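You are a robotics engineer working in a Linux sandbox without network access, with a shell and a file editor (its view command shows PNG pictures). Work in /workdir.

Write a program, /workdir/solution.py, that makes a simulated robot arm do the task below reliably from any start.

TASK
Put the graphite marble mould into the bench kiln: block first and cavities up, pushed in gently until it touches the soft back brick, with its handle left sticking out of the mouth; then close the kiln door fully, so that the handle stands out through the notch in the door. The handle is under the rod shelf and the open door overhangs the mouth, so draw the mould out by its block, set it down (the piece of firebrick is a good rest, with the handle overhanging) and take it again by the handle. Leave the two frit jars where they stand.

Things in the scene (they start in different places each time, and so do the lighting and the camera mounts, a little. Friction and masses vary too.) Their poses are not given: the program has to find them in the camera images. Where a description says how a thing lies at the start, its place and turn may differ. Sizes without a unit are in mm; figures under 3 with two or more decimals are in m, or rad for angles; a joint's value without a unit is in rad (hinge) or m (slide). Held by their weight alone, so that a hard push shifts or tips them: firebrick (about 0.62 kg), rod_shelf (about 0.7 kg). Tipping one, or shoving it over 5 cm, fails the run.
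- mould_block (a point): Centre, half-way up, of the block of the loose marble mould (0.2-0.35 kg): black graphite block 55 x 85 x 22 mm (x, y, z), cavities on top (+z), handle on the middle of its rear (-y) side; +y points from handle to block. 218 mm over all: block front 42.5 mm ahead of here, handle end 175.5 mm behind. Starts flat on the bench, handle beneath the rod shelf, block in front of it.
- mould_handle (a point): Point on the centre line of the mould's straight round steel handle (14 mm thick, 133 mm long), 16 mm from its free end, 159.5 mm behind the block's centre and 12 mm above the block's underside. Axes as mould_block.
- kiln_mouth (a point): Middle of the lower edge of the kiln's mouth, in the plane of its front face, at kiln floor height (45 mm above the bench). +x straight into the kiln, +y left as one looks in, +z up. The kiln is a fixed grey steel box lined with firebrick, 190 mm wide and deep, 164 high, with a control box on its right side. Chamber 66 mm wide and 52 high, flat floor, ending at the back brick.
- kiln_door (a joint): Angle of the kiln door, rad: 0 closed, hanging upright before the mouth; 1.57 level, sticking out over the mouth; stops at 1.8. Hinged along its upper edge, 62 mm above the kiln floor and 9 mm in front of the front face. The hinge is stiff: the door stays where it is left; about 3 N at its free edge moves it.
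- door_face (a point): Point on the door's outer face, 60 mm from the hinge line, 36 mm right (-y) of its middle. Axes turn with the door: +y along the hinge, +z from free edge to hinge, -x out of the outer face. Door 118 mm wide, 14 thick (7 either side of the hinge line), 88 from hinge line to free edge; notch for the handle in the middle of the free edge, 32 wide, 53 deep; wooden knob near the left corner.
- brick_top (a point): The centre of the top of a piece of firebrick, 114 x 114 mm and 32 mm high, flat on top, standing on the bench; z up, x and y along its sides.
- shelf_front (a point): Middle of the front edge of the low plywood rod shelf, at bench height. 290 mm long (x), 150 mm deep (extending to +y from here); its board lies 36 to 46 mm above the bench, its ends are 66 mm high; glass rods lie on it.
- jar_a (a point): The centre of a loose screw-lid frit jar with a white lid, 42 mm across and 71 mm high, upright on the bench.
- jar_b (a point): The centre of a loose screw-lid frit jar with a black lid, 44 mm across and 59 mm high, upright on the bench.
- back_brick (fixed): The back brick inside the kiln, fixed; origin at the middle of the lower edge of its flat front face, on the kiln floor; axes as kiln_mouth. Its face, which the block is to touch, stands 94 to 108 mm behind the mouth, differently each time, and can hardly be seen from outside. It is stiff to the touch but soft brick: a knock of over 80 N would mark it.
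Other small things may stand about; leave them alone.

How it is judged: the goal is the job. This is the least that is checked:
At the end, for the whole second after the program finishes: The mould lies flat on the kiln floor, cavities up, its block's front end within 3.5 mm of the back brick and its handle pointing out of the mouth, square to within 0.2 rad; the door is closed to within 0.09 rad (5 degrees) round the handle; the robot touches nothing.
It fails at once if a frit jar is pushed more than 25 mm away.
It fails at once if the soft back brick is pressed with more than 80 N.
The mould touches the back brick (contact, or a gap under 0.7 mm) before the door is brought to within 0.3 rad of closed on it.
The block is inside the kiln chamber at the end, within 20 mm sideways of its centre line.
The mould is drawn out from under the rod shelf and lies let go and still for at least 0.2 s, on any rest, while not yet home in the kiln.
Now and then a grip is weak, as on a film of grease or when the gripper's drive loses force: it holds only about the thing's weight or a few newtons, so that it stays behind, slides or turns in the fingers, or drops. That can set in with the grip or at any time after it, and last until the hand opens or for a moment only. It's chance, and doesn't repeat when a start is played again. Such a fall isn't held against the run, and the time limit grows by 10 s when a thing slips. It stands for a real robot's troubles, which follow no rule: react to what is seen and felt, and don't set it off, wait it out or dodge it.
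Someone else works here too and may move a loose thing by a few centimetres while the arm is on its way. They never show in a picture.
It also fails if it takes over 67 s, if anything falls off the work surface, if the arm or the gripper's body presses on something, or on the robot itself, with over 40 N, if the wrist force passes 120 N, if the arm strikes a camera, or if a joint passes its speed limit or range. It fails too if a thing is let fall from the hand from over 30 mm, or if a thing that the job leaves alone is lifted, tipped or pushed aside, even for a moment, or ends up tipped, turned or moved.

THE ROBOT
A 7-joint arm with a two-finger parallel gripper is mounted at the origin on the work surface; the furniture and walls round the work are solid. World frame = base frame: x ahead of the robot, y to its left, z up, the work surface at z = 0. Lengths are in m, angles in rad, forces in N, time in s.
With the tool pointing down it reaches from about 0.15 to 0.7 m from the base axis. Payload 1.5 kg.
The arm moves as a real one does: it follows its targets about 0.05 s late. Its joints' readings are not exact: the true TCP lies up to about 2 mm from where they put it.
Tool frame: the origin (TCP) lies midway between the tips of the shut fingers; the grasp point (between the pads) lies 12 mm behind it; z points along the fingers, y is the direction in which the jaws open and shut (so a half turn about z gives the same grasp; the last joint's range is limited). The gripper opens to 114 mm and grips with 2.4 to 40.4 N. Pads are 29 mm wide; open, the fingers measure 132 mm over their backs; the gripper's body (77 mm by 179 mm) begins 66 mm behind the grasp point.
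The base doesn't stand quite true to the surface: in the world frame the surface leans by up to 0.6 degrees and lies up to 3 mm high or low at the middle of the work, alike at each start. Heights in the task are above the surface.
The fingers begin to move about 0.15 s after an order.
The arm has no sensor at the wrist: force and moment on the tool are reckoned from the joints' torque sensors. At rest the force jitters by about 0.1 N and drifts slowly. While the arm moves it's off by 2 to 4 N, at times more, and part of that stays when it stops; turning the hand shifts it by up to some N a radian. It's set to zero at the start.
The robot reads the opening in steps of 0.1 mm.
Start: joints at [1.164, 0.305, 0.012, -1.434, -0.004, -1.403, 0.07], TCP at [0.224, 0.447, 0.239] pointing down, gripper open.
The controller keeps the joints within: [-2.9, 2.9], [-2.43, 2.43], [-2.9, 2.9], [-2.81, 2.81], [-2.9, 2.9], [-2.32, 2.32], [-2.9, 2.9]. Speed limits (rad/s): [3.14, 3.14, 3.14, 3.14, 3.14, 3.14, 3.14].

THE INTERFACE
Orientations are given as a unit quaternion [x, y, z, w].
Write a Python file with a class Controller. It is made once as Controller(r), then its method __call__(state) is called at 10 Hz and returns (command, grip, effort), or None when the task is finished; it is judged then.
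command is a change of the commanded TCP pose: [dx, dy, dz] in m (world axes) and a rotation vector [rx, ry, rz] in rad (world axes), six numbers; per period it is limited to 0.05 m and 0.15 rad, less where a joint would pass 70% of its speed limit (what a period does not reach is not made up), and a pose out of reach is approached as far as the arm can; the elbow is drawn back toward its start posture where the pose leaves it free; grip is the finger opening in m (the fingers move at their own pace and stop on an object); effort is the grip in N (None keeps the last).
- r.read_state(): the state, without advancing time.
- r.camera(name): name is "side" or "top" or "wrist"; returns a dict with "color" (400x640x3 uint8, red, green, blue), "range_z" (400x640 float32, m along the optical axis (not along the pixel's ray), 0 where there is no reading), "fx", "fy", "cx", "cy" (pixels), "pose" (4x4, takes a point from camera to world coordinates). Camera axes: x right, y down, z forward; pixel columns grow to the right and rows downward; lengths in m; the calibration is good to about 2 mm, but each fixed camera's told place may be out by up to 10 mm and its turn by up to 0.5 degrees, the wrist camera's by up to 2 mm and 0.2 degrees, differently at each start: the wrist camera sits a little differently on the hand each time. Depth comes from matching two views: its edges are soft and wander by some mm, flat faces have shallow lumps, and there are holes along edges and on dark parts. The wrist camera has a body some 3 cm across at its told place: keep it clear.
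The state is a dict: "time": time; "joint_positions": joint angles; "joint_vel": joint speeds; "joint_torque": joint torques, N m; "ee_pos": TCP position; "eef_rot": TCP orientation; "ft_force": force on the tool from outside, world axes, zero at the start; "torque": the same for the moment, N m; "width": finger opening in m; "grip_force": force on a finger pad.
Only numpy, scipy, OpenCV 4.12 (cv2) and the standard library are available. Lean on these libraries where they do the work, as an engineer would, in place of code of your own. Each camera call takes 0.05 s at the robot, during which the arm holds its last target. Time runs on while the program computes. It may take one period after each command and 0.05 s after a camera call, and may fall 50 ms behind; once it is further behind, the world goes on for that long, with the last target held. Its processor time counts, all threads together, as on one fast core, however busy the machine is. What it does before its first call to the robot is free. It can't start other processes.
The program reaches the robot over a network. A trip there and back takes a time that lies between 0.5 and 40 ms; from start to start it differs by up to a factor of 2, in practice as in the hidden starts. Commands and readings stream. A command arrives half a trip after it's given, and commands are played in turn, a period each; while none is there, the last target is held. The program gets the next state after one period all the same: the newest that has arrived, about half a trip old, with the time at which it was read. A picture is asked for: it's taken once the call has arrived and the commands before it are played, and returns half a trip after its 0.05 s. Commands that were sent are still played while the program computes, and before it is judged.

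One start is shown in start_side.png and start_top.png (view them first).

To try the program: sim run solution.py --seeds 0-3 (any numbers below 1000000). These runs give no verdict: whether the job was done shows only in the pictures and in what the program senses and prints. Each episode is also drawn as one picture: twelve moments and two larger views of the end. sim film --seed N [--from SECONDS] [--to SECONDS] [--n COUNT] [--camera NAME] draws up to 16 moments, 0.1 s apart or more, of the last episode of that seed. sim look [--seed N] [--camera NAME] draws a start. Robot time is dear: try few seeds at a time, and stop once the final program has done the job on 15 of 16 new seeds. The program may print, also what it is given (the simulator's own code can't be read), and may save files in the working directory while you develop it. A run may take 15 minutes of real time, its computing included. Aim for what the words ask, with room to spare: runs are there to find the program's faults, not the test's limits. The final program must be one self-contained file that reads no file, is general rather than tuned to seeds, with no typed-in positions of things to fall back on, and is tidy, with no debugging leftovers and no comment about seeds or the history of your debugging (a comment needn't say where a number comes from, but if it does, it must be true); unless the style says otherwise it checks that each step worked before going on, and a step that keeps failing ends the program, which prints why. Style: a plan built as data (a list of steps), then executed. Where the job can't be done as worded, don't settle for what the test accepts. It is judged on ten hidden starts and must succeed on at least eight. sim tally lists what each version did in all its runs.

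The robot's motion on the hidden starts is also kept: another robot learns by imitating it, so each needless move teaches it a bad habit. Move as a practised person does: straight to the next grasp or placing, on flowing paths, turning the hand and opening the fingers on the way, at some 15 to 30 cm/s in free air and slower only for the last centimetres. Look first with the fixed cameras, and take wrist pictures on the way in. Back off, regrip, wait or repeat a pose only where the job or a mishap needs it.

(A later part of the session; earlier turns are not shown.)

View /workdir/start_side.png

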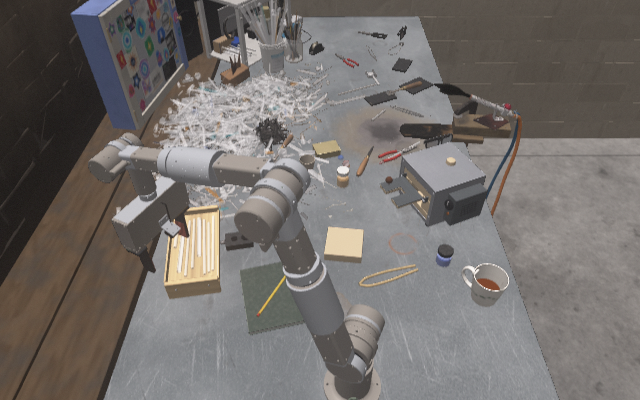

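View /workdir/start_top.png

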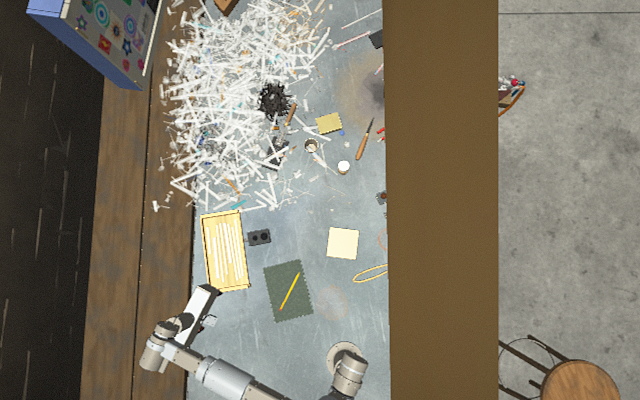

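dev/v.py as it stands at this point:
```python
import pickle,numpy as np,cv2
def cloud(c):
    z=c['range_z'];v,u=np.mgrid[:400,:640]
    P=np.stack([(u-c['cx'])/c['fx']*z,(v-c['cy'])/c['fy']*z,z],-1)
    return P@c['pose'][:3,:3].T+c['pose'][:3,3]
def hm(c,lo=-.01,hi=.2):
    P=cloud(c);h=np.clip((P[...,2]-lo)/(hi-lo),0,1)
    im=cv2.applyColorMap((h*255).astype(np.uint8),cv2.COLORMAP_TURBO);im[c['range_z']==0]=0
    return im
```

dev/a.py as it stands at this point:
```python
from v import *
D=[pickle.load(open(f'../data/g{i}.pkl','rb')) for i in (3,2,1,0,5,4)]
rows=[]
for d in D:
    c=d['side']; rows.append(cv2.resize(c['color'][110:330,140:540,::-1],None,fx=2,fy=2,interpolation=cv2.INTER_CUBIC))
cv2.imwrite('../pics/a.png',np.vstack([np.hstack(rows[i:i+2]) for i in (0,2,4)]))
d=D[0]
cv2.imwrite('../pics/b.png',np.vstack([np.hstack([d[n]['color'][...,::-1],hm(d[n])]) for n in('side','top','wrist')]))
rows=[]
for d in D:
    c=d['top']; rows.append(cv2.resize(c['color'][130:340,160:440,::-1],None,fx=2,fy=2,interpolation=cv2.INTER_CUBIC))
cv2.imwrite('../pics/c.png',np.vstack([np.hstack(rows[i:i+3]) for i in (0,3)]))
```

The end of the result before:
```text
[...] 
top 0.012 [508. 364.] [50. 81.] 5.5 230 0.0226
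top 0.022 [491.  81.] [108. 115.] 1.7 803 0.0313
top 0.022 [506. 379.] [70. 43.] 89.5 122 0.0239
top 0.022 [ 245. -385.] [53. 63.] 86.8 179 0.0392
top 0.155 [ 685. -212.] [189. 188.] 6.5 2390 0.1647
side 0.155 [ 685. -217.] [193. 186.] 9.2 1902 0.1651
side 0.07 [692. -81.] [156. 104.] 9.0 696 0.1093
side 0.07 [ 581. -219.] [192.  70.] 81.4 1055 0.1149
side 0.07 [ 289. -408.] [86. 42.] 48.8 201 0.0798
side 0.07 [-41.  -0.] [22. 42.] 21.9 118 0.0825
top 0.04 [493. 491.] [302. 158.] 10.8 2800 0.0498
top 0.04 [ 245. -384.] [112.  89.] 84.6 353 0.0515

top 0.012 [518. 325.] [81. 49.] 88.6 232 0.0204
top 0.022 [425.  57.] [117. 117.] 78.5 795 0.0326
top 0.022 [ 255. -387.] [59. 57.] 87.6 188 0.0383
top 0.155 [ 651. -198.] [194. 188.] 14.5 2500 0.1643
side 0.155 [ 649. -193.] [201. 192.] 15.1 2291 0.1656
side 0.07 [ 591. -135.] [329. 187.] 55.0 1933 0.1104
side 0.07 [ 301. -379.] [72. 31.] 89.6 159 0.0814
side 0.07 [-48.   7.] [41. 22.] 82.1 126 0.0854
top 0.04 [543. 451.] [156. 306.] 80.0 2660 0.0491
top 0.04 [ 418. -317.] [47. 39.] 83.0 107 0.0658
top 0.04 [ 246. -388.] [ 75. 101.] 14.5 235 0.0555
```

```bash
cd /workdir/dev; cat > explore.py <<'E'
import numpy as np, pickle
from scipy.spatial.transform import Rotation as R
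UP=np.array([0,0,1.])
def fw(a): return np.array([np.cos(a),np.sin(a),0])
def rot(a,t):
    f=fw(a);z=np.sin(t)*f-np.cos(t)*UP;x=np.cos(t)*f+np.sin(t)*UP
    return R.from_matrix(np.c_[x,np.cross(z,x),z])
class Controller:
    def __init__(s,r):
        s.r=r;s.g=None;s.log=[];s.pics=[]
    def __call__(s,st):
        s.st=st
        if s.g is None:
            s.p=st['ee_pos'].copy();s.R=R.from_quat(st['eef_rot']);s.grip=.114;s.eff=40;s.g=s.run()
        s.log.append(dict(st,cp=s.p.copy(),cq=s.R.as_quat(),grip=s.grip))
        c=next(s.g,None)
        if c is None:
            pickle.dump((s.log,s.pics),open('/workdir/data/ex.pkl','wb'));return None
        return c,s.grip,s.eff
    def go(s,g,a,t,T,pic=None):
        Q=rot(a,t);p=np.array(g)+Q.apply([0,0,.012]);p0,R0=s.p.copy(),s.R;w=(Q*R0.inv()).as_rotvec();n=int(T*10)
        for i in range(1,n+1):
            u=i/n;u=u*u*(3-2*u);pn=p0+u*(p-p0);Rn=R.from_rotvec(w*u)*R0
            c=np.r_[pn-s.p,(Rn*s.R.inv()).as_rotvec()];s.p,s.R=pn,Rn;yield c
            if pic and i==pic: s.pic('moving')
    def wait(s,T):
        for i in range(int(T*10)): yield np.zeros(6)
    def pic(s,name,cams=('wrist',)):
        for c in cams: s.pics.append((name,c,s.r.camera(c),s.st,s.r.read_state()))
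    def run(s):
        d=np.radians
        a=d(-100);m=np.array([.533,.326,0]);f=fw(a)
        yield from s.go(m+UP*.13,a,0,2.8,pic=20);s.pic('above');s.grip=.085
        yield from s.go(m+UP*.06,a,0,.8);s.pic('near')
        yield from s.go(m+UP*.016,a,0,.8);yield from s.wait(.2);s.pic('at');s.grip=0
        yield from s.wait(1);s.pic('held')
        yield from s.go(m+UP*.024+f*.02,a,d(2),.5)
        yield from s.go(m+UP*.05+f*.085,a,d(11),.8)
        yield from s.go(m+UP*.06+f*.15,a,d(11),.8);s.pic('drawn',('wrist','side'))
        k=d(-84.5);b=np.array([.475,.114,0]);f=fw(k)
        yield from s.go(b+UP*.062,k,0,1.);s.pic('overbrick')
        yield from s.go(b+UP*.0475,k,0,1.);yield from s.wait(.3);s.grip=.09
        yield from s.wait(.6)
        yield from s.go(b+UP*.11,k,d(20),.8);s.pic('r20')
        yield from s.go(b+UP*.12-f*.03,k,d(40),.8);s.pic('r40',('wrist','side','top'));s.grip=.05
        h=b-f*.155
        yield from s.go(h+UP*.09,k,d(35),1.2);s.pic('prehandle')
        yield from s.go(h+UP*.045,k,d(35),.8);yield from s.wait(.2);s.pic('athandle');s.grip=0
        yield from s.wait(1);s.pic('heldhandle')
        yield from s.go(h+UP*.07,k,d(35),.6);yield from s.wait(.5);s.pic('lifted',('wrist','side'))
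        mouth=np.array([.658,-.166,0])-f*.095
        yield from s.go(mouth-f*.29+UP*.07,k,d(35),1.4);s.pic('pre1')
        yield from s.go(mouth-f*.225+UP*.07,k,d(35),1.);yield from s.wait(1);s.pic('pre2',('wrist','side','top'))
        yield from s.wait(2);s.pic('pre2b')
E
cd ..; sim run dev/explore.py --seeds 0; ls pics
```

```text
seed 0: ran (24.57 s)
  peaks (forces smoothed over 0.04 s; joint_speed as a share of its limit): {'wrist_N': 3.79, 'joint_speed': 0.4}
seed 0 drawn, picture: /workdir/pics/film_7_0.png
1 run
a.png
b.png
c.png
film_7_0.png
look_1.png
look_10.png
look_11.png
look_12.png
look_13.png
look_14.png
look_15.png
look_16.png
look_17.png
look_18.png
look_19.png
look_2.png
look_20.png
look_21.png
look_22.png
look_23.png
look_24.png
look_25.png
look_26.png
look_27.png
look_28.png
look_29.png
look_3.png
look_30.png
look_31.png
look_32.png
look_33.png
look_34.png
look_35.png
look_36.png
look_37.png
look_38.png
look_39.png
look_4.png
look_40.png
look_41.png
look_42.png
look_43.png
look_44.png
look_45.png
look_46.png
look_47.png
look_48.png
look_49.png
look_5.png
look_50.png
look_6.png
look_7.png
look_8.png
look_9.png
s.png
t.png
```

```bash
cd /workdir/dev; rm ../pics/look_*; cat > d.py <<'E'
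from v import *
from scipy.spatial.transform import Rotation as R
log,pics=pickle.load(open('../data/ex.pkl','rb'))
I=[]
for n,c,p,s0,s1 in pics:
    if c=='wrist':
        im=p['color'][...,::-1].copy();cv2.putText(im,n,(5,390),0,.8,(0,255,255),2);I.append(im)
        T=np.eye(4);T[:3,:3]=R.from_quat(s1['eef_rot']).as_matrix();T[:3,3]=s1['ee_pos']
        print(n,s0['time'],s1['time'],(np.linalg.inv(T)@p['pose'])[:3,3].round(4))
I+=[I[0]*0]*(18-len(I))
cv2.imwrite('../pics/a.png',np.vstack([np.hstack(I[i:i+3]) for i in range(0,9,3)]))
cv2.imwrite('../pics/b.png',np.vstack([np.hstack(I[i:i+3]) for i in range(9,18,3)]))
np.set_printoptions(suppress=True,linewidth=200,precision=2)
for l in log: print('%.2f'%l['time'],l['cp']*1000,(l['ee_pos']-l['cp'])*1000,(R.from_quat(l['eef_rot'])*R.from_quat(l['cq']).inv()).as_rotvec()*57.3,l['ft_force'],l['torque'],'%.1f %.1f'%(l['width']*1000,l['grip_force']))
print(log[-1]['joint_positions'])
E
python3 d.py
```

View /workdir/pics/a.png

View /workdir/pics/b.png

View /workdir/pics/film_7_0.png

```text
moving 2.0 2.0583 [ 0.062   0.0115 -0.1672]
above 2.8583 2.9167 [ 0.067   0.0099 -0.1652]
near 3.7167 3.7833 [ 0.0669  0.0099 -0.1657]
at 4.7833 4.85 [ 0.0668  0.0098 -0.165 ]
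held 5.85 5.9167 [ 0.067   0.0098 -0.1646]
drawn 8.0167 8.075 [ 0.0659  0.0099 -0.1646]
overbrick 9.1333 9.2 [ 0.0667  0.0098 -0.165 ]
r20 11.9 11.9667 [ 0.0666  0.0099 -0.1631]
r40 12.7667 12.8333 [ 0.0673  0.0101 -0.1638]
prehandle 14.15 14.2167 [ 0.0672  0.0101 -0.1645]
athandle 15.2167 15.2833 [ 0.0669  0.0098 -0.1645]
heldhandle 16.2833 16.35 [ 0.0669  0.0098 -0.1646]
lifted 17.45 17.5083 [ 0.0666  0.01   -0.1648]
pre1 18.9667 19.025 [ 0.0677  0.0102 -0.1645]
pre2 21.025 21.0917 [ 0.0668  0.0098 -0.1646]
pre2b 23.2083 23.2667 [ 0.0668  0.0098 -0.1646]
0.00 [221.86 448.11 238.24] [0. 0. 0.] [0. 0. 0.] [0. 0. 0.] [-0.   -0.   -0.01] 114.2 0.0
0.10 [223.02 447.66 237.79] [-0.9   0.33  0.45] [ 0.   -0.    0.47] [ 0.07 -0.07 -0.03] [-0.02 -0.01  0.  ] 114.2 0.0
0.20 [226.39 446.33 236.49] [-2.92  1.05  1.9 ] [ 0.01 -0.13  1.28] [-2.39  0.32 -1.68] [-0.02  0.34  0.07] 114.1 0.0
0.30 [231.81 444.21 234.39] [-3.62  1.8   4.08] [ 0.17 -0.33  1.9 ] [-2.3  -1.1   0.75] [-0.18  0.4   0.13] 114.0 0.0
0.40 [239.09 441.35 231.58] [-3.92  1.61  5.43] [ 0.17 -0.36  2.34] [-0.17 -0.46  0.11] [-0.09  0.02  0.03] 114.0 0.0
0.50 [248.08 437.82 228.11] [-5.1   2.34  6.19] [ 0.2  -0.34  2.85] [ 0.04 -0.5  -0.65] [-0.12 -0.05  0.02] 114.0 0.0
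0.60 [258.6  433.7  224.04] [-5.77  2.75  6.62] [ 0.18 -0.35  3.29] [ 0.22 -0.84  0.07] [-0.15 -0.07  0.  ] 114.0 0.0
0.70 [270.47 429.03 219.45] [-6.57  2.9   6.66] [ 0.12 -0.31  3.69] [ 0.26 -0.13 -0.94] [-0.07 -0.09 -0.01] 114.0 0.0
0.80 [283.54 423.91 214.4 ] [-7.51  2.65  6.31] [ 0.01 -0.23  4.03] [ 0.87 -0.3  -0.91] [-0.11 -0.19 -0.04] 114.0 0.0
0.90 [297.63 418.38 208.96] [-8.2   2.69  6.3 ] [-0.05 -0.16  4.32] [ 1.58 -0.13 -0.52] [-0.06 -0.29 -0.09] 114.0 0.0
1.00 [312.57 412.51 203.18] [-8.65  3.01  6.47] [-0.07 -0.12  4.56] [ 0.3  -0.93 -0.7 ] [-0.21 -0.04 -0.01] 114.0 0.0
1.10 [328.19 406.38 197.15] [-8.96  3.35  6.62] [-0.07 -0.09  4.75] [ 1.87 -1.02 -0.93] [-0.22 -0.33 -0.09] 114.0 0.0
1.20 [344.32 400.05 190.92] [-9.16  3.65  6.73] [-0.07 -0.05  4.91] [ 2.75 -1.75 -1.  ] [-0.37 -0.46 -0.14] 114.0 0.0
1.30 [360.79 393.59 184.55] [-9.27  3.93  6.8 ] [-0.06 -0.01  5.03] [ 1.48 -1.9  -0.22] [-0.35 -0.27 -0.1 ] 114.0 0.0
1.40 [377.43 387.06 178.12] [-9.27  4.17  6.83] [-0.04  0.03  5.1 ] [ 1.93 -1.58 -0.36] [-0.29 -0.31 -0.11] 114.0 0.0
1.50 [394.07 380.53 171.69] [-9.19  4.36  6.82] [-0.01  0.07  5.09] [ 1.88 -1.82 -0.53] [-0.36 -0.3  -0.11] 114.0 0.0
1.60 [410.54 374.06 165.32] [-8.98  4.47  6.79] [0.02 0.11 4.97] [ 2.57 -3.19 -1.67] [-0.63 -0.37 -0.22] 114.0 0.0
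1.70 [426.67 367.73 159.09] [-8.62  4.43  6.71] [0.05 0.14 4.84] [ 1.01 -5.28 -0.31] [-0.92 -0.17 -0.25] 114.0 0.0
1.80 [442.29 361.6  153.06] [-8.03  4.18  6.59] [0.08 0.18 4.64] [ 1.78 -6.62 -0.79] [-1.17 -0.27 -0.33] 114.0 0.0
1.90 [457.23 355.74 147.28] [-7.16  3.59  6.43] [0.12 0.2  4.36] [ 1.44 -7.1  -0.56] [-1.25 -0.21 -0.35] 114.0 0.0
2.00 [471.32 350.21 141.84] [-5.82  2.53  6.24] [0.16 0.2  3.99] [-0.33 -5.27 -2.04] [-0.93  0.15 -0.25] 114.0 0.0
2.16 [484.38 345.08 136.79] [-7.87  3.15  6.4 ] [0.07 0.46 3.81] [ 1.44 -6.5  -0.82] [-1.13 -0.23 -0.32] 114.0 0.0
2.26 [496.26 340.42 132.2 ] [-7.06  5.61  5.71] [0.28 0.3  4.2 ] [-0.84 -6.18 -0.85] [-1.09  0.18 -0.31] 114.0 0.0
2.36 [506.78 336.29 128.13] [-5.55  2.02  5.28] [0.16 0.48 3.11] [-1.22 -6.52 -1.48] [-1.14  0.28 -0.32] 114.0 0.0
2.46 [515.76 332.76 124.66] [-2.4   1.31  5.06] [0.28 0.16 2.53] [-0.44 -6.76 -1.15] [-1.17  0.14 -0.33] 114.0 0.0
2.56 [523.05 329.91 121.85] [-1.03  0.14  5.04] [0.24 0.1  1.97] [-0.18 -6.91 -0.76] [-1.19  0.08 -0.3 ] 114.0 0.0
2.66 [528.46 327.78 119.75] [ 0.44 -0.97  4.78] [0.28 0.09 1.32] [-1.88 -7.09 -0.76] [-1.2   0.37 -0.35] 114.0 0.0
2.76 [531.84 326.46 118.45] [ 1.49 -1.17  4.27] [0.3  0.09 0.75] [-0.12 -7.02 -0.77] [-1.21  0.1  -0.31] 114.0 0.0
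2.86 [533. 326. 118.] [ 2.61 -1.92  3.63] [0.24 0.12 0.21] [-1.74 -7.61 -0.53] [-1.28  0.34 -0.38] 114.0 0.0
3.02 [533.   326.   114.99] [ 2.32 -1.19  4.83] [0.14 0.31 0.12] [-0.8  -7.01 -1.18] [-1.17  0.21 -0.31] 114.0 0.0
3.12 [533.   326.   107.06] [3.77 0.53 7.94] [0.26 0.02 0.27] [-0.96 -7.13 -0.25] [-1.22  0.24 -0.33] 112.2 0.0
3.22 [533.   326.    95.85] [3.82 0.87 8.41] [0.26 0.   0.32] [-0.84 -6.83  1.02] [-1.19  0.11 -0.32] 102.6 0.0
3.32 [533. 326.  83.] [ 2.19 -0.32  8.02] [0.07 0.31 0.31] [-1.59 -6.74  0.7 ] [-1.15  0.25 -0.32] 91.6 0.0
3.42 [533.   326.    70.15] [ 1.63 -1.09  7.24] [-0.01  0.44  0.29] [-1.11 -7.51 -1.15] [-1.27  0.24 -0.35] 85.8 0.0
3.52 [533.   326.    58.94] [ 1.88 -1.48  5.92] [-0.01  0.43  0.26] [-1.4  -6.91 -0.82] [-1.19  0.28 -0.33] 85.1 0.0
3.62 [533.   326.    51.01] [ 2.2  -1.76  3.93] [-0.01  0.4   0.23] [-1.07 -9.02 -1.99] [-1.53  0.26 -0.4 ] 85.0 0.0
3.72 [533. 326.  48.] [ 2.2  -1.45  1.14] [0.01 0.37 0.25] [-0.81 -7.27 -1.79] [-1.23  0.18 -0.32] 85.0 0.0
3.88 [533.   326.    46.11] [ 2.56 -1.19  1.01] [0.02 0.31 0.28] [-0.43 -7.78 -0.22] [-1.33  0.1  -0.36] 85.0 0.0
3.98 [533.   326.    41.12] [ 2.72 -0.84  3.3 ] [0.08 0.24 0.3 ] [-1.54 -6.36  0.62] [-1.11  0.26 -0.31] 85.0 0.0
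4.08 [533.   326.    34.08] [ 2.81 -0.88  4.77] [0.09 0.22 0.29] [-0.31 -7.15 -0.3 ] [-1.22  0.09 -0.3 ] 85.0 0.0
4.18 [533. 326.  26.] [ 2.53 -1.1   5.02] [0.07 0.27 0.28] [-1.41 -6.82 -0.88] [-1.16  0.29 -0.31] 85.0 0.0
4.28 [533.   326.    17.92] [ 2.31 -1.15  4.66] [0.05 0.31 0.29] [-1.25 -6.84 -1.16] [-1.16  0.26 -0.31] 85.0 0.0
4.38 [533.   326.    10.88] [ 2.14 -1.23  3.85] [0.03 0.34 0.29] [-2.15 -7.54 -0.97] [-1.29  0.39 -0.37] 85.0 0.0
4.48 [533.   326.     5.89] [ 2.12 -1.23  2.57] [0.02 0.35 0.29] [-1.32 -6.4   0.93] [-1.15  0.18 -0.3 ] 85.0 0.0
4.58 [533. 326.   4.] [ 2.13 -1.22  0.82] [0.02 0.35 0.29] [-1.05 -7.24 -0.52] [-1.27  0.2  -0.32] 85.0 0.0
4.68 [533. 326.   4.] [ 2.24 -1.26 -0.28] [0.01 0.35 0.29] [-1.87 -7.07 -0.47] [-1.21  0.33 -0.34] 85.0 0.0
4.78 [533. 326.   4.] [ 2.01 -1.43 -1.17] [-0.04  0.42  0.29] [-1.56 -7.44 -0.55] [-1.27  0.3  -0.35] 85.0 0.0
4.95 [533. 326.   4.] [ 1.86 -1.5  -2.05] [-0.08  0.47  0.29] [-1.32 -6.94 -1.43] [-1.2   0.31 -0.34] 85.0 0.0
5.05 [533. 326.   4.] [ 2.39 -1.2  -2.23] [-0.05  0.38  0.29] [-1.34 -7.34  0.39] [-1.31  0.05 -0.34] 83.1 0.6
5.15 [533. 326.   4.] [ 1.32 -1.66 -2.09] [-0.09  0.56  0.26] [-2.51 -7.48 -0.28] [-1.32  0.4  -0.37] 73.6 0.0
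5.25 [533. 326.   4.] [ 0.05 -1.9  -1.72] [-0.19  0.7   0.5 ] [-1.99 -8.48 -1.12] [-1.43  0.35 -0.36] 62.6 0.2
5.35 [533. 326.   4.] [ 1.36 -0.84 -1.12] [-0.05  0.43  0.7 ] [-1.21 -6.72 -2.6 ] [-1.19  0.29 -0.3 ] 55.1 39.7
5.45 [533. 326.   4.] [ 1.39 -0.8  -1.12] [-0.01  0.43  0.45] [-1.22 -7.68 -2.72] [-1.37  0.23 -0.36] 55.1 39.7
5.55 [533. 326.   4.] [ 1.17 -1.47 -0.96] [-0.07  0.49  0.32] [-0.68 -7.   -3.69] [-1.26  0.16 -0.32] 55.1 39.7
5.65 [533. 326.   4.] [ 1.41 -1.96 -0.62] [-0.07  0.5   0.27] [-1.7  -7.31 -3.93] [-1.3   0.33 -0.34] 55.1 39.7
5.75 [533. 326.   4.] [ 2.22 -2.24 -0.15] [-0.04  0.41  0.21] [-0.18 -7.54 -3.33] [-1.33  0.07 -0.33] 55.1 39.7
5.85 [533. 326.   4.] [ 2.27 -1.88  0.06] [0.   0.38 0.22] [-0.67 -6.21 -4.23] [-1.09  0.2  -0.28] 55.1 39.7
6.02 [532.63 323.91   4.83] [ 2.54  0.24 -0.38] [0.18 0.28 0.29] [-0.91 -6.34 -4.49] [-1.14  0.22 -0.3 ] 55.1 39.7
6.12 [531.75 318.92   6.82] [ 2.92  3.04 -1.03] [0.4  0.15 0.39] [-0.77 -6.5  -4.95] [-1.15  0.21 -0.3 ] 55.1 39.7
6.22 [530.7  312.97   9.19] [ 2.78  4.87 -1.04] [0.5  0.08 0.5 ] [ 0.31 -8.12 -4.12] [-1.41  0.02 -0.36] 55.1 39.7
6.32 [529.82 307.98  11.17] [ 2.17  4.35 -0.71] [0.44 0.18 0.51] [-1.33 -5.97 -2.8 ] [-1.04  0.23 -0.29] 55.1 39.7
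6.42 [529.45 305.89  12.01] [2.11 0.57 0.15] [0.16 0.31 0.34] [-2.6  -7.2  -3.35] [-1.26  0.46 -0.37] 55.1 39.7
6.52 [528.96 303.06  13.13] [ 3.36 -1.37 -0.19] [0.22 0.3  0.1 ] [-1.04 -6.71 -3.89] [-1.14  0.21 -0.3 ] 55.1 39.7
6.62 [527.64 295.6   16.1 ] [ 4.91  1.84 -1.47] [ 0.69  0.07 -0.22] [-0.82 -5.51 -3.33] [-0.97  0.19 -0.33] 55.1 39.6
6.72 [525.78 285.05  20.3 ] [ 3.01  6.05 -2.48] [0.96 0.24 0.55] [-1.26 -6.3  -4.21] [-1.03  0.25 -0.31] 55.1 39.7
6.82 [523.65 272.96  25.11] [ 2.54  8.12 -2.67] [1.11 0.25 0.64] [-1.07 -6.53 -4.1 ] [-1.05  0.2  -0.34] 55.1 39.7
6.92 [521.52 260.87  29.93] [ 3.55  5.81 -2.25] [0.99 0.19 0.39] [-1.32 -6.31 -3.35] [-0.96  0.21 -0.3 ] 55.1 39.7
7.02 [519.66 250.33  34.12] [ 4.31  2.91 -1.77] [0.86 0.21 0.11] [-0.68 -7.1  -3.6 ] [-1.04  0.11 -0.28] 55.1 39.7
7.12 [518.34 242.87  37.09] [ 4.28  0.17 -0.93] [ 0.57  0.18 -0.31] [-0.86 -6.12 -2.56] [-0.84  0.11 -0.27] 55.1 39.7
7.22 [517.84 240.04  38.22] [ 3.22 -0.99 -0.09] [ 0.28  0.29 -0.08] [-0.56 -5.69 -3.52] [-0.75  0.07 -0.21] 55.1 39.7
7.32 [517.36 237.29  38.65] [ 2.86 -0.1   0.21] [0.04 0.31 0.06] [-0.33 -7.74 -3.44] [-1.09  0.07 -0.33] 55.1 39.7
7.42 [516.08 230.03  39.78] [ 2.02  4.44 -0.27] [-0.03  0.31  0.18] [-0.96 -7.53 -3.56] [-1.07  0.13 -0.35] 55.1 39.7
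7.52 [514.27 219.78  41.38] [ 1.67  7.95 -0.73] [0.07 0.42 0.73] [ 0.03 -5.53 -3.2 ] [-0.78 -0.02 -0.23] 55.1 39.7
7.62 [512.2  208.03  43.22] [ 2.28  7.71 -0.82] [0.1  0.45 0.66] [ 0.34 -5.94 -3.48] [-0.81 -0.06 -0.21] 55.1 39.7
7.72 [510.13 196.28  45.06] [ 2.65  6.54 -0.68] [0.08 0.44 0.49] [-0.41 -6.72 -3.57] [-0.92  0.05 -0.27] 55.1 39.7
7.82 [508.32 186.03  46.66] [ 3.2   3.95 -0.36] [0.06 0.41 0.26] [-0.89 -8.96 -2.49] [-1.35  0.1  -0.37] 55.1 39.7
7.92 [507.04 178.77  47.79] [ 3.82 -0.66  0.23] [-0.1   0.33 -0.1 ] [-0.05 -7.44 -3.4 ] [-0.98  0.03 -0.22] 55.1 39.7
8.02 [506.56 176.02  48.22] [ 3.11 -2.23  0.49] [-0.    0.31 -0.28] [-0.71 -6.76 -2.25] [-0.94  0.07 -0.27] 55.1 39.7
8.23 [505.67 174.29  48.27] [ 3.2  -0.65  0.33] [-0.14  0.28 -0.22] [-1.49 -7.72 -2.15] [-1.19  0.19 -0.39] 55.1 39.7
8.33 [503.27 169.57  48.41] [ 2.93  4.48 -0.15] [-0.34  0.36 -0.17] [-0.65 -6.27 -1.52] [-1.04  0.02 -0.33] 55.1 39.7
8.43 [499.74 162.63  48.6 ] [3.66 4.75 0.04] [-0.69  0.37 -0.46] [-0.08 -7.04 -2.97] [-1.05 -0.01 -0.3 ] 55.1 39.7
8.53 [495.45 154.19  48.85] [4.2  4.76 0.26] [-0.88  0.37 -0.75] [ 0.74 -4.38 -3.83] [-0.62 -0.1  -0.17] 55.1 39.7
8.63 [490.78 145.01  49.11] [4.37 4.74 0.44] [-0.99  0.38 -0.87] [-1.   -6.34 -3.12] [-1.01  0.17 -0.33] 55.1 39.7
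8.73 [486.11 135.83  49.37] [4.37 4.18 0.61] [-1.04  0.38 -0.88] [ 1.05 -5.87 -3.91] [-0.94 -0.13 -0.24] 55.1 39.7
8.83 [481.82 127.4   49.62] [4.26 2.86 0.74] [-1.    0.38 -0.82] [-0.42 -6.77 -2.82] [-1.17  0.03 -0.31] 55.1 39.7
8.93 [478.28 120.45  49.81] [ 4.14 -0.29  0.9 ] [-0.95  0.39 -0.69] [-1.27 -7.75 -3.86] [-1.29  0.24 -0.35] 55.1 39.7
9.03 [475.88 115.74  49.95] [ 2.62 -2.03  1.03] [-0.79  0.53 -0.4 ] [ 0.26 -8.12 -3.63] [-1.4  -0.02 -0.35] 55.1 39.7
9.13 [475. 114.  50.] [ 0.9  -4.19  0.97] [-0.57  0.65  0.31] [-0.61 -7.   -3.43] [-1.2   0.1  -0.25] 55.1 39.7
9.30 [475.   114.    49.59] [ 2.24 -2.13  1.2 ] [-0.1   0.31  0.18] [ 0.45 -6.92 -2.72] [-1.25 -0.08 -0.32] 55.1 39.7
9.40 [475.   114.    48.49] [ 2.79 -1.38  2.15] [-0.04  0.18  0.25] [ 0.32 -6.8  -4.12] [-1.21  0.01 -0.33] 55.1 39.7
9.50 [475.   114.    46.87] [ 3.01 -1.09  3.34] [0.02 0.08 0.27] [ 0.7  -7.06 -4.68] [-1.28 -0.05 -0.32] 55.1 39.7
9.60 [475.  114.   44.9] [ 3.1  -0.71  3.71] [0.05 0.05 0.3 ] [-0.48 -7.92 -3.02] [-1.42  0.1  -0.4 ] 55.1 39.7
9.70 [475.   114.    42.75] [ 2.67 -0.38  3.06] [0.04 0.15 0.35] [ 0.34 -8.27 -3.81] [-1.46 -0.02 -0.38] 55.1 39.7
9.80 [475.  114.   40.6] [ 2.41 -0.19  2.34] [0.03 0.23 0.37] [ 0.65 -7.36 -2.54] [-1.36 -0.14 -0.34] 55.1 39.7
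9.90 [475.   114.    38.63] [ 2.29 -0.55  1.77] [-0.01  0.28  0.35] [-0.3  -7.51 -1.66] [-1.37 -0.01 -0.36] 55.1 39.7
10.00 [475.   114.    37.01] [ 2.25 -0.87  1.3 ] [-0.03  0.31  0.32] [-0.96 -8.29 -3.37] [-1.5   0.18 -0.4 ] 55.1 39.7
10.10 [475.   114.    35.91] [ 2.24 -1.09  0.87] [-0.04  0.33  0.29] [ 0.32 -5.72 -1.79] [-1.06 -0.11 -0.28] 55.1 39.7
10.20 [475.  114.   35.5] [ 2.27 -1.24  0.43] [-0.05  0.33  0.28] [ 0.52 -6.66 -3.26] [-1.21 -0.07 -0.31] 55.1 39.7
10.30 [475.  114.   35.5] [ 2.32 -1.34  0.23] [-0.05  0.32  0.27] [ 0.98 -7.24 -3.  ] [-1.31 -0.17 -0.33] 55.1 39.7
10.40 [475.  114.   35.5] [ 2.3  -1.39  0.25] [-0.05  0.32  0.26] [ 0.76 -7.1  -2.82] [-1.29 -0.13 -0.32] 55.1 39.7
10.50 [475.  114.   35.5] [ 2.26 -1.36  0.27] [-0.05  0.32  0.27] [ 0.67 -6.8  -2.9 ] [-1.26 -0.11 -0.32] 55.1 39.7
10.60 [475.  114.   35.5] [ 2.21 -1.26  0.28] [-0.05  0.32  0.28] [ 0.66 -6.9  -2.69] [-1.26 -0.13 -0.33] 55.1 39.7
10.70 [475.  114.   35.5] [ 2.23 -1.22  0.49] [-0.05  0.32  0.25] [ 0.53 -6.4   0.84] [-1.13 -0.1  -0.3 ] 56.9 0.0
10.80 [475.  114.   35.5] [ 2.69 -1.24  0.55] [-0.04  0.23  0.26] [-0.2  -6.72  0.91] [-1.16 -0.   -0.31] 66.4 0.0
10.90 [475.  114.   35.5] [ 2.97 -1.12  0.55] [-0.02  0.18  0.27] [-0.22 -6.23  0.88] [-1.08  0.01 -0.29] 77.5 0.0
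11.00 [475.  114.   35.5] [ 2.92 -1.04  0.52] [-0.02  0.18  0.28] [ 0.07 -6.27 -0.76] [-1.11  0.04 -0.29] 87.5 0.0
11.10 [475.  114.   35.5] [ 2.63 -1.08  0.43] [-0.03  0.23  0.28] [-0.33 -7.15 -0.9 ] [-1.22  0.1  -0.33] 89.7 0.0
11.20 [475.02 113.82  38.22] [ 1.36 -1.88 -1.89] [0.39 0.46 0.23] [-0.46 -6.81 -1.61] [-1.15  0.15 -0.29] 90.0 0.0
11.30 [475.06 113.36  45.38] [-0.85 -3.04 -5.78] [0.98 0.98 0.15] [-0.45 -6.76 -0.52] [-1.08  0.1  -0.3 ] 90.0 0.0
11.40 [475.12 112.71  55.5 ] [-0.66 -2.38 -8.96] [1.52 1.08 0.1 ] [ 0.07 -7.51 -1.21] [-1.17  0.02 -0.32] 90.0 0.0
11.50 [475.2  111.96  67.11] [ -0.18  -1.37 -10.32] [1.84 1.08 0.12] [-0.28 -7.   -0.12] [-1.1   0.03 -0.33] 90.0 0.0
11.60 [475.27 111.21  78.72] [ 0.12 -0.46 -9.66] [1.92 0.98 0.15] [-1.33 -7.42  0.8 ] [-1.15  0.18 -0.41] 90.0 0.0
11.70 [475.33 110.55  88.84] [ 0.49  1.34 -7.12] [1.78 0.74 0.31] [ 0.73 -6.55 -0.1 ] [-0.87 -0.08 -0.29] 90.0 0.0
11.80 [475.38 110.09  96.01] [ 0.52  3.37 -5.1 ] [1.41 0.63 0.55] [ 1.43 -5.71 -0.36] [-0.7  -0.16 -0.23] 90.0 0.0
11.90 [475.39 109.91  98.72] [ 0.73  3.   -2.37] [0.64 0.52 0.5 ] [ 1.94 -6.46 -0.  ] [-0.85 -0.27 -0.25] 90.0 0.0
12.07 [475.28 111.04  99.24] [ 1.81 -2.11 -0.3 ] [0.43 0.49 0.08] [ 0.67 -6.7  -0.01] [-0.78 -0.07 -0.28] 90.0 0.0
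12.17 [475.   114.02 100.61] [ 2.7  -6.75 -0.11] [ 1.05  0.49 -0.35] [-0.83 -7.88 -0.85] [-0.8   0.23 -0.42] 90.0 0.0
12.27 [474.59 118.23 102.55] [ 2.74 -5.74 -0.9 ] [ 1.71  0.58 -0.22] [-1.73 -6.51 -0.43] [-0.64  0.32 -0.45] 90.0 0.0
12.37 [474.13 123.05 104.77] [ 2.77 -5.35 -1.32] [ 2.03  0.61 -0.2 ] [-0.16 -7.32  1.93] [-0.9  -0.03 -0.42] 90.0 0.0
12.47 [473.66 127.87 106.98] [ 2.67 -4.4  -1.66] [ 2.09  0.63 -0.14] [ 0.97 -6.84  1.61] [-0.76 -0.18 -0.27] 90.0 0.0
12.57 [473.26 132.08 108.92] [ 2.32 -2.62 -1.85] [1.87 0.62 0.  ] [ 0.59 -6.45  1.66] [-0.66 -0.14 -0.31] 90.0 0.0
12.67 [472.97 135.06 110.29] [ 1.64  0.66 -2.39] [1.5  0.66 0.28] [ 0.06 -5.86 -0.11] [-0.42  0.01 -0.34] 90.0 0.0
12.77 [472.86 136.18 110.81] [ 1.57  1.02 -1.68] [0.62 0.58 0.25] [ 0.84 -4.28  1.04] [-0.27 -0.15 -0.17] 90.0 0.0
13.05 [472.63 138.65 110.2 ] [ 2.92 -4.08  0.96] [-0.16  0.38 -0.13] [ 0.9  -6.61  2.01] [-0.57 -0.19 -0.25] 90.0 0.0
13.15 [471.97 145.46 108.54] [ 4.17 -9.74  2.76] [-0.41  0.22 -0.48] [ 1.12 -6.88  1.94] [-0.5  -0.16 -0.21] 88.1 0.0
13.25 [470.98 155.75 106.02] [  4.03 -10.22   2.61] [-0.36  0.26 -0.38] [-1.01 -7.1   0.45] [-0.47  0.16 -0.5 ] 78.6 0.0
13.35 [469.74 168.66 102.86] [  3.77 -10.07   2.54] [-0.38  0.31 -0.21] [ 0.86 -6.89  2.4 ] [-0.67 -0.17 -0.29] 67.6 0.0
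13.45 [468.33 183.3   99.28] [ 3.5  -9.83  2.45] [-0.39  0.34 -0.08] [-0.32 -6.65  2.64] [-0.68 -0.06 -0.39] 56.3 0.0
13.55 [466.83 198.81  95.49] [ 3.28 -9.56  2.38] [-0.4   0.37  0.01] [-0.07 -7.3   1.21] [-0.64 -0.02 -0.42] 50.8 0.0
13.65 [465.34 214.32  91.69] [ 3.1  -9.15  2.26] [-0.39  0.38  0.06] [-0.74 -6.97  0.61] [-0.56  0.09 -0.47] 50.1 0.0
13.75 [463.93 228.96  88.11] [ 2.93 -8.46  2.09] [-0.37  0.39  0.09] [ 1.31 -6.33  1.29] [-0.53 -0.2  -0.21] 50.0 0.0
13.85 [462.69 241.86  84.96] [ 2.65 -7.24  1.83] [-0.34  0.4   0.13] [-0.3  -5.57  3.9 ] [-0.75 -0.13 -0.34] 50.0 0.0
13.95 [461.7  252.16  82.44] [ 2.07 -5.09  1.47] [-0.28  0.41  0.23] [-1.46 -5.97  2.53] [-0.67  0.08 -0.48] 50.0 0.0
14.05 [461.04 258.97  80.77] [ 1.2  -2.04  0.71] [-0.13  0.47  0.33] [-0.36 -5.31  1.6 ] [-0.54 -0.04 -0.35] 50.0 0.0
14.15 [460.8  261.44  80.17] [ 1.61 -0.93  0.43] [-0.11  0.44  0.23] [-0.13 -6.01  1.24] [-0.56 -0.03 -0.35] 50.0 0.0
14.32 [460.8  261.44  78.24] [ 1.88 -0.49  1.82] [-0.09  0.43  0.11] [-0.42 -6.74  2.22] [-0.71  0.   -0.42] 50.0 0.0
14.42 [460.8  261.44  73.14] [2.96 0.44 4.  ] [0.08 0.32 0.11] [ 0.36 -6.98  2.35] [-0.77 -0.1  -0.36] 50.0 0.0
14.52 [460.8  261.44  65.93] [3.26 0.63 4.97] [0.16 0.33 0.08] [-0.03 -6.55  2.12] [-0.69 -0.05 -0.39] 50.0 0.0
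14.62 [460.8  261.44  57.67] [ 3.   -0.24  4.94] [0.09 0.4  0.03] [-0.1  -6.71  1.54] [-0.67 -0.03 -0.37] 50.0 0.0
14.72 [460.8  261.44  49.41] [ 3.   -1.32  4.63] [ 0.02  0.43 -0.04] [-0.7  -5.77  2.25] [-0.6   0.03 -0.39] 50.0 0.0
14.82 [460.8  261.44  42.2 ] [ 3.18 -2.34  3.89] [-0.03  0.45 -0.13] [-0.11 -7.09  1.5 ] [-0.69 -0.06 -0.4 ] 50.0 0.0
14.92 [460.8  261.44  37.1 ] [ 2.79 -2.13  2.66] [-0.06  0.46 -0.09] [ 0.42 -7.06  0.99] [-0.66 -0.08 -0.33] 50.0 0.0
15.02 [460.8  261.44  35.17] [ 2.31 -1.62  0.87] [-0.07  0.49 -0.02] [-0.06 -6.22  1.65] [-0.59 -0.09 -0.32] 50.0 0.0
15.12 [460.8  261.44  35.17] [ 2.3  -1.32  0.09] [-0.07  0.45  0.02] [-1.07 -6.8   2.71] [-0.8   0.01 -0.48] 50.0 0.0
15.22 [460.8  261.44  35.17] [ 2.22 -1.26  0.2 ] [-0.07  0.43  0.02] [-1.15 -7.56  2.81] [-0.91  0.03 -0.54] 50.0 0.0
15.38 [460.8  261.44  35.17] [ 2.17 -1.15  0.3 ] [-0.07  0.4   0.02] [-0.98 -7.94  2.15] [-0.88  0.06 -0.56] 50.0 0.0
15.48 [460.8  261.44  35.17] [ 2.17 -1.15  0.33] [-0.06  0.41  0.03] [-1.3  -7.46  2.15] [-0.83  0.1  -0.56] 48.1 0.0
15.58 [460.8  261.44  35.17] [ 2.13 -1.21  0.37] [-0.07  0.42  0.04] [-0.62 -7.89  1.73] [-0.83  0.04 -0.5 ] 38.7 0.0
15.68 [460.8  261.44  35.17] [ 2.12 -1.28  0.4 ] [-0.07  0.42  0.04] [ 0.24 -7.22  1.88] [-0.73 -0.09 -0.39] 27.5 0.0
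15.78 [460.8  261.44  35.17] [ 1.96 -1.3   0.18] [-0.08  0.46  0.05] [ 0.19 -6.62  1.38] [-0.64 -0.04 -0.36] 16.3 0.1
15.88 [460.8  261.44  35.17] [ 1.87 -1.31  0.16] [-0.09  0.44  0.01] [-1.02 -6.52  2.02] [-0.68  0.09 -0.5 ] 13.4 40.0
15.98 [460.8  261.44  35.17] [ 1.84 -1.32  0.15] [-0.1   0.45  0.03] [-0.93 -6.01  1.92] [-0.6   0.09 -0.48] 13.4 40.0
16.08 [460.8  261.44  35.17] [ 1.81 -1.32  0.15] [-0.1   0.45  0.05] [-0.8  -6.03  2.08] [-0.61  0.07 -0.44] 13.4 39.4
16.18 [460.8  261.44  35.17] [ 1.77 -1.33  0.13] [-0.11  0.46  0.06] [-0.79 -6.16  2.  ] [-0.6   0.06 -0.46] 13.4 39.4
16.28 [460.8  261.44  35.17] [ 1.74 -1.33  0.11] [-0.12  0.47  0.07] [-1.07 -5.98  2.36] [-0.64  0.07 -0.48] 13.4 39.4
16.45 [460.8  261.44  37.02] [ 1.7  -1.34 -1.71] [-0.12  0.49  0.09] [-0.65 -6.23  2.18] [-0.68  0.02 -0.45] 13.4 39.4
16.55 [460.8  261.44  41.65] [ 1.36 -1.48 -5.75] [-0.16  0.7   0.13] [ 0.55 -4.99  0.41] [-0.29 -0.12 -0.23] 13.4 39.4
16.65 [460.8  261.44  47.67] [ 0.98 -2.14 -7.2 ] [-0.37  0.92  0.28] [ 0.16 -5.83 -0.66] [-0.28 -0.02 -0.28] 13.4 39.4
16.75 [460.8  261.44  53.69] [ 1.88 -2.76 -5.83] [-0.32  0.73  0.07] [-0.22 -7.25 -0.7 ] [-0.3   0.08 -0.39] 13.4 40.0
16.85 [460.8  261.44  58.32] [ 1.87 -0.3  -5.23] [0.12 0.71 0.21] [-0.44 -5.38 -1.16] [ 0.23  0.06 -0.38] 13.4 40.0
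16.95 [460.8  261.44  60.17] [ 1.2   0.18 -2.  ] [0.01 0.69 0.3 ] [-0.73 -8.08 -2.38] [-0.04  0.21 -0.52] 13.4 40.0
17.05 [460.8  261.44  60.17] [ 1.03  0.96 -0.84] [0.08 0.64 0.36] [ 0.38 -5.9  -0.18] [ 0.03 -0.08 -0.28] 13.4 40.0
17.15 [460.8  261.44  60.17] [ 0.95  0.82 -0.59] [0.04 0.62 0.34] [-0.06 -5.98 -0.79] [ 0.09 -0.01 -0.32] 13.4 40.0
17.25 [460.8  261.44  60.17] [ 1.29  0.27 -0.26] [-0.03  0.55  0.28] [-0.42 -6.81 -1.7 ] [ 0.08  0.09 -0.42] 13.4 40.0
17.35 [460.8  261.44  60.17] [ 1.58 -0.21 -0.18] [-0.04  0.52  0.2 ] [ 0.27 -7.2  -1.73] [ 0.02 -0.   -0.37] 13.4 40.0
17.45 [460.8  261.44  60.17] [ 1.91 -0.83 -0.07] [-0.06  0.49  0.12] [-0.9  -8.63 -2.18] [-0.12  0.21 -0.57] 13.4 40.0
17.67 [463.15 260.69  60.17] [ 1.03 -1.18  0.63] [-0.    0.34 -0.18] [-2.01 -7.16 -2.49] [ 0.1   0.33 -0.59] 13.4 40.0
17.77 [469.72 258.61  60.17] [-2.18  1.58  2.7 ] [ 0.17  0.06 -0.25] [-1.91 -6.25 -2.19] [ 0.23  0.3  -0.55] 13.4 40.0
17.87 [479.81 255.41  60.17] [-3.51  4.    3.5 ] [0.34 0.07 0.17] [-0.72 -6.61 -2.15] [ 0.15  0.17 -0.47] 13.4 40.0
17.97 [492.71 251.31  60.17] [-4.96  2.68  3.03] [0.12 0.22 0.13] [ 0.19 -6.32 -0.72] [ 0.   -0.05 -0.32] 13.4 40.0
18.07 [507.73 246.55  60.17] [-5.95  2.26  1.84] [ 0.08  0.2  -0.11] [-0.7  -5.14 -2.04] [ 0.32  0.13 -0.39] 13.4 40.0
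18.17 [524.15 241.34  60.17] [-6.29  1.39  1.8 ] [-0.01  0.2  -0.17] [-0.11 -6.74 -2.42] [ 0.15  0.09 -0.39] 13.4 40.0
18.27 [541.28 235.91  60.17] [-6.33  0.47  2.02] [-0.08  0.18 -0.25] [ 0.7  -6.18 -2.09] [ 0.19 -0.03 -0.28] 13.4 40.0
18.37 [558.41 230.47  60.17] [-5.96 -0.71  2.32] [-0.15  0.2  -0.28] [-1.1  -6.95 -0.19] [-0.09  0.12 -0.49] 13.4 40.0
18.47 [574.83 225.26  60.17] [-5.3  -1.97  2.2 ] [-0.16  0.36 -0.2 ] [ 0.21 -6.02 -1.14] [ 0.13 -0.01 -0.31] 13.4 40.0
18.57 [589.85 220.5   60.17] [-3.85 -4.12  2.27] [-0.22  0.43 -0.21] [ 1.37 -6.32 -1.45] [ 0.17 -0.16 -0.2 ] 13.4 40.0
18.67 [602.75 216.41  60.17] [-2.93 -4.73  2.24] [-0.23  0.47 -0.23] [-0.62 -6.11 -2.64] [ 0.3   0.18 -0.4 ] 13.4 40.0
18.77 [612.84 213.2   60.17] [-1.53 -5.21  2.02] [-0.23  0.5  -0.21] [ 1.3  -5.55 -1.69] [ 0.28 -0.14 -0.16] 13.4 40.0
18.87 [619.41 211.12  60.17] [ 0.46 -6.12  2.02] [-0.25  0.47 -0.24] [ 1.04 -8.47 -0.96] [-0.21 -0.12 -0.31] 13.4 40.0
18.97 [621.76 210.38  60.17] [ 2.45 -5.63  1.46] [-0.2   0.46 -0.2 ] [ 0.87 -7.57 -1.45] [-0.02 -0.1  -0.28] 13.4 40.0
19.12 [621.93 208.56  60.17] [ 2.4  -1.72  0.77] [-0.09  0.51 -0.11] [ 0.07 -6.33 -0.9 ] [ 0.07 -0.02 -0.33] 13.4 40.0
19.23 [622.41 203.65  60.17] [ 2.62  3.76 -0.88] [ 0.03  0.25 -0.07] [ 1.26 -5.53 -0.58] [ 0.14 -0.14 -0.2 ] 13.4 40.0
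19.32 [623.1  196.4   60.17] [-0.    8.92 -4.67] [0.03 0.86 0.65] [-1.21 -5.42 -2.04] [ 0.19  0.17 -0.46] 13.4 40.0
19.43 [623.95 187.6   60.17] [ 0.26  7.76 -3.36] [-0.15  0.7   0.41] [ 0.3  -5.81 -1.15] [ 0.12 -0.02 -0.3 ] 13.4 40.0
19.52 [624.87 178.03  60.17] [ 1.39  5.31 -1.41] [-0.18  0.62  0.3 ] [-0.15 -5.87 -1.28] [ 0.17  0.05 -0.33] 13.4 40.0
19.62 [625.8  168.45  60.17] [ 2.01  2.95 -0.42] [-0.14  0.52  0.02] [-0.39 -6.03 -0.51] [ 0.05  0.03 -0.37] 13.4 40.0
19.73 [626.64 159.65  60.17] [2.56 0.21 0.31] [-0.17  0.47 -0.18] [ 0.66 -6.42 -0.29] [ 0.01 -0.1  -0.24] 13.4 40.0
19.82 [627.34 152.4   60.17] [2.34 0.4  0.31] [-0.06  0.43 -0.19] [-0.07 -6.82 -2.34] [ 0.15  0.09 -0.37] 13.4 40.0
19.93 [627.81 147.49  60.17] [2.07 0.13 0.23] [-0.03  0.47 -0.1 ] [ 0.02 -6.43 -0.52] [ 0.02 -0.01 -0.34] 13.4 40.0
20.02 [627.99 145.68  60.17] [ 2.26 -1.27  0.4 ] [-0.06  0.45 -0.05] [ 0.85 -5.73 -1.31] [ 0.19 -0.08 -0.19] 13.4 40.0
20.12 [627.99 145.68  60.17] [ 2.29 -1.51  0.27] [-0.03  0.44  0.  ] [ 0.01 -4.61 -0.81] [ 0.29 -0.03 -0.26] 13.4 40.0
20.23 [627.99 145.68  60.17] [ 2.34 -1.39  0.27] [-0.03  0.44  0.03] [-0.04 -5.29 -1.32] [ 0.24  0.03 -0.29] 13.4 40.0
20.32 [627.99 145.68  60.17] [ 2.41 -1.71  0.39] [-0.05  0.42  0.01] [ 0.31 -5.77 -1.3 ] [ 0.17 -0.01 -0.29] 13.4 40.0
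20.43 [627.99 145.68  60.17] [ 2.49 -2.09  0.54] [-0.07  0.42 -0.01] [ 0.82 -6.8  -1.69] [ 0.09 -0.05 -0.27] 13.4 40.0
20.52 [627.99 145.68  60.17] [ 2.48 -2.    0.64] [-0.09  0.41  0.  ] [ 1.39 -6.91 -1.72] [ 0.06 -0.13 -0.23] 13.4 40.0
20.62 [627.99 145.68  60.17] [ 2.42 -1.73  0.7 ] [-0.1   0.41  0.04] [ 1.42 -6.22 -1.93] [ 0.19 -0.14 -0.2 ] 13.4 40.0
20.73 [627.99 145.68  60.17] [ 2.33 -1.47  0.64] [-0.08  0.41  0.05] [ 1.56 -5.82 -1.64] [ 0.22 -0.15 -0.16] 13.4 40.0
20.82 [627.99 145.68  60.17] [ 2.24 -1.3   0.64] [-0.07  0.41  0.05] [ 0.77 -6.07 -0.84] [ 0.09 -0.11 -0.24] 13.4 40.0
20.93 [627.99 145.68  60.17] [ 2.19 -1.24  0.64] [-0.06  0.41  0.06] [ 0.26 -6.06 -1.61] [ 0.15 -0.01 -0.32] 13.4 40.0
21.02 [627.99 145.68  60.17] [ 2.16 -1.22  0.65] [-0.06  0.41  0.05] [ 0.42 -5.91 -1.25] [ 0.15 -0.04 -0.27] 13.4 40.0
21.31 [627.99 145.68  60.17] [ 2.11 -1.2   0.64] [-0.05  0.42  0.05] [-0.17 -5.84 -1.1 ] [ 0.15  0.02 -0.32] 13.4 40.0
21.41 [627.99 145.68  60.17] [ 2.09 -1.3   0.65] [-0.05  0.42  0.04] [ 0.54 -5.72 -0.76] [ 0.11 -0.09 -0.26] 13.4 40.0
21.51 [627.99 145.68  60.17] [ 2.14 -1.48  0.75] [-0.06  0.42  0.03] [ 0.16 -4.91 -1.81] [ 0.35  0.03 -0.25] 13.4 40.0
21.61 [627.99 145.68  60.17] [ 2.13 -1.3   0.72] [-0.05  0.41  0.04] [ 0.45 -5.48 -2.35] [ 0.31  0.02 -0.28] 13.4 40.0
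21.71 [627.99 145.68  60.17] [ 2.06 -1.2   0.72] [-0.05  0.42  0.05] [ 0.41 -5.36 -2.66] [ 0.36  0.04 -0.26] 13.4 40.0
21.81 [627.99 145.68  60.17] [ 2.05 -1.21  0.75] [-0.05  0.42  0.05] [ 0.8  -5.06 -2.47] [ 0.41 -0.02 -0.18] 13.4 40.0
21.91 [627.99 145.68  60.17] [ 2.04 -1.24  0.77] [-0.05  0.42  0.05] [ 0.64 -5.53 -2.01] [ 0.3  -0.03 -0.25] 13.4 40.0
22.01 [627.99 145.68  60.17] [ 2.02 -1.27  0.78] [-0.05  0.42  0.05] [ 0.27 -5.27 -2.06] [ 0.32  0.02 -0.26] 13.4 40.0
22.11 [627.99 145.68  60.17] [ 2.07 -1.26  0.79] [-0.05  0.42  0.05] [ 0.22 -5.44 -1.95] [ 0.28  0.03 -0.28] 13.4 40.0
22.21 [627.99 145.68  60.17] [ 2.05 -1.28  0.8 ] [-0.05  0.42  0.05] [ 0.4  -5.33 -2.18] [ 0.32  0.02 -0.26] 13.4 40.0
22.31 [627.99 145.68  60.17] [ 2.04 -1.28  0.83] [-0.05  0.41  0.04] [ 0.22 -5.32 -2.05] [ 0.32  0.04 -0.27] 13.4 40.0
22.41 [627.99 145.68  60.17] [ 2.26 -1.18  1.01] [-0.04  0.39  0.06] [ 0.63 -4.99 -1.74] [ 0.31 -0.03 -0.22] 13.4 40.0
22.51 [627.99 145.68  60.17] [ 2.31 -1.12  1.08] [-0.03  0.38  0.05] [ 0.48 -4.95 -1.72] [ 0.31 -0.02 -0.22] 13.4 40.0
22.61 [627.99 145.68  60.17] [ 2.33 -1.14  0.85] [-0.04  0.39  0.05] [ 0.1  -5.94 -1.77] [ 0.22  0.03 -0.32] 13.4 40.0
22.71 [627.99 145.68  60.17] [ 2.26 -1.13  0.53] [-0.05  0.41  0.04] [ 0.69 -6.37 -2.56] [ 0.23  0.01 -0.29] 13.4 40.0
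22.81 [627.99 145.68  60.17] [ 2.24 -1.15  0.36] [-0.06  0.43  0.06] [ 0.81 -5.4  -2.04] [ 0.31 -0.07 -0.19] 13.4 40.0
22.91 [627.99 145.68  60.17] [ 2.22 -1.18  0.26] [-0.06  0.43  0.05] [ 0.61 -5.35 -1.72] [ 0.27 -0.05 -0.23] 13.4 40.0
23.01 [627.99 145.68  60.17] [ 2.24 -1.16  0.25] [-0.06  0.43  0.05] [ 0.28 -6.14 -1.14] [ 0.12 -0.03 -0.32] 13.4 40.0
23.11 [627.99 145.68  60.17] [ 2.31 -1.13  0.33] [-0.06  0.42  0.05] [ 0.42 -7.02 -1.27] [ 0.02 -0.02 -0.35] 13.4 40.0
23.21 [627.99 145.68  60.17] [ 2.3  -1.12  0.3 ] [-0.06  0.43  0.05] [ 0.09 -6.51 -1.54] [ 0.1   0.01 -0.36] 13.4 40.0
[ 0.59  0.95 -0.12 -1.06 -0.46 -1.42  2.11]
```

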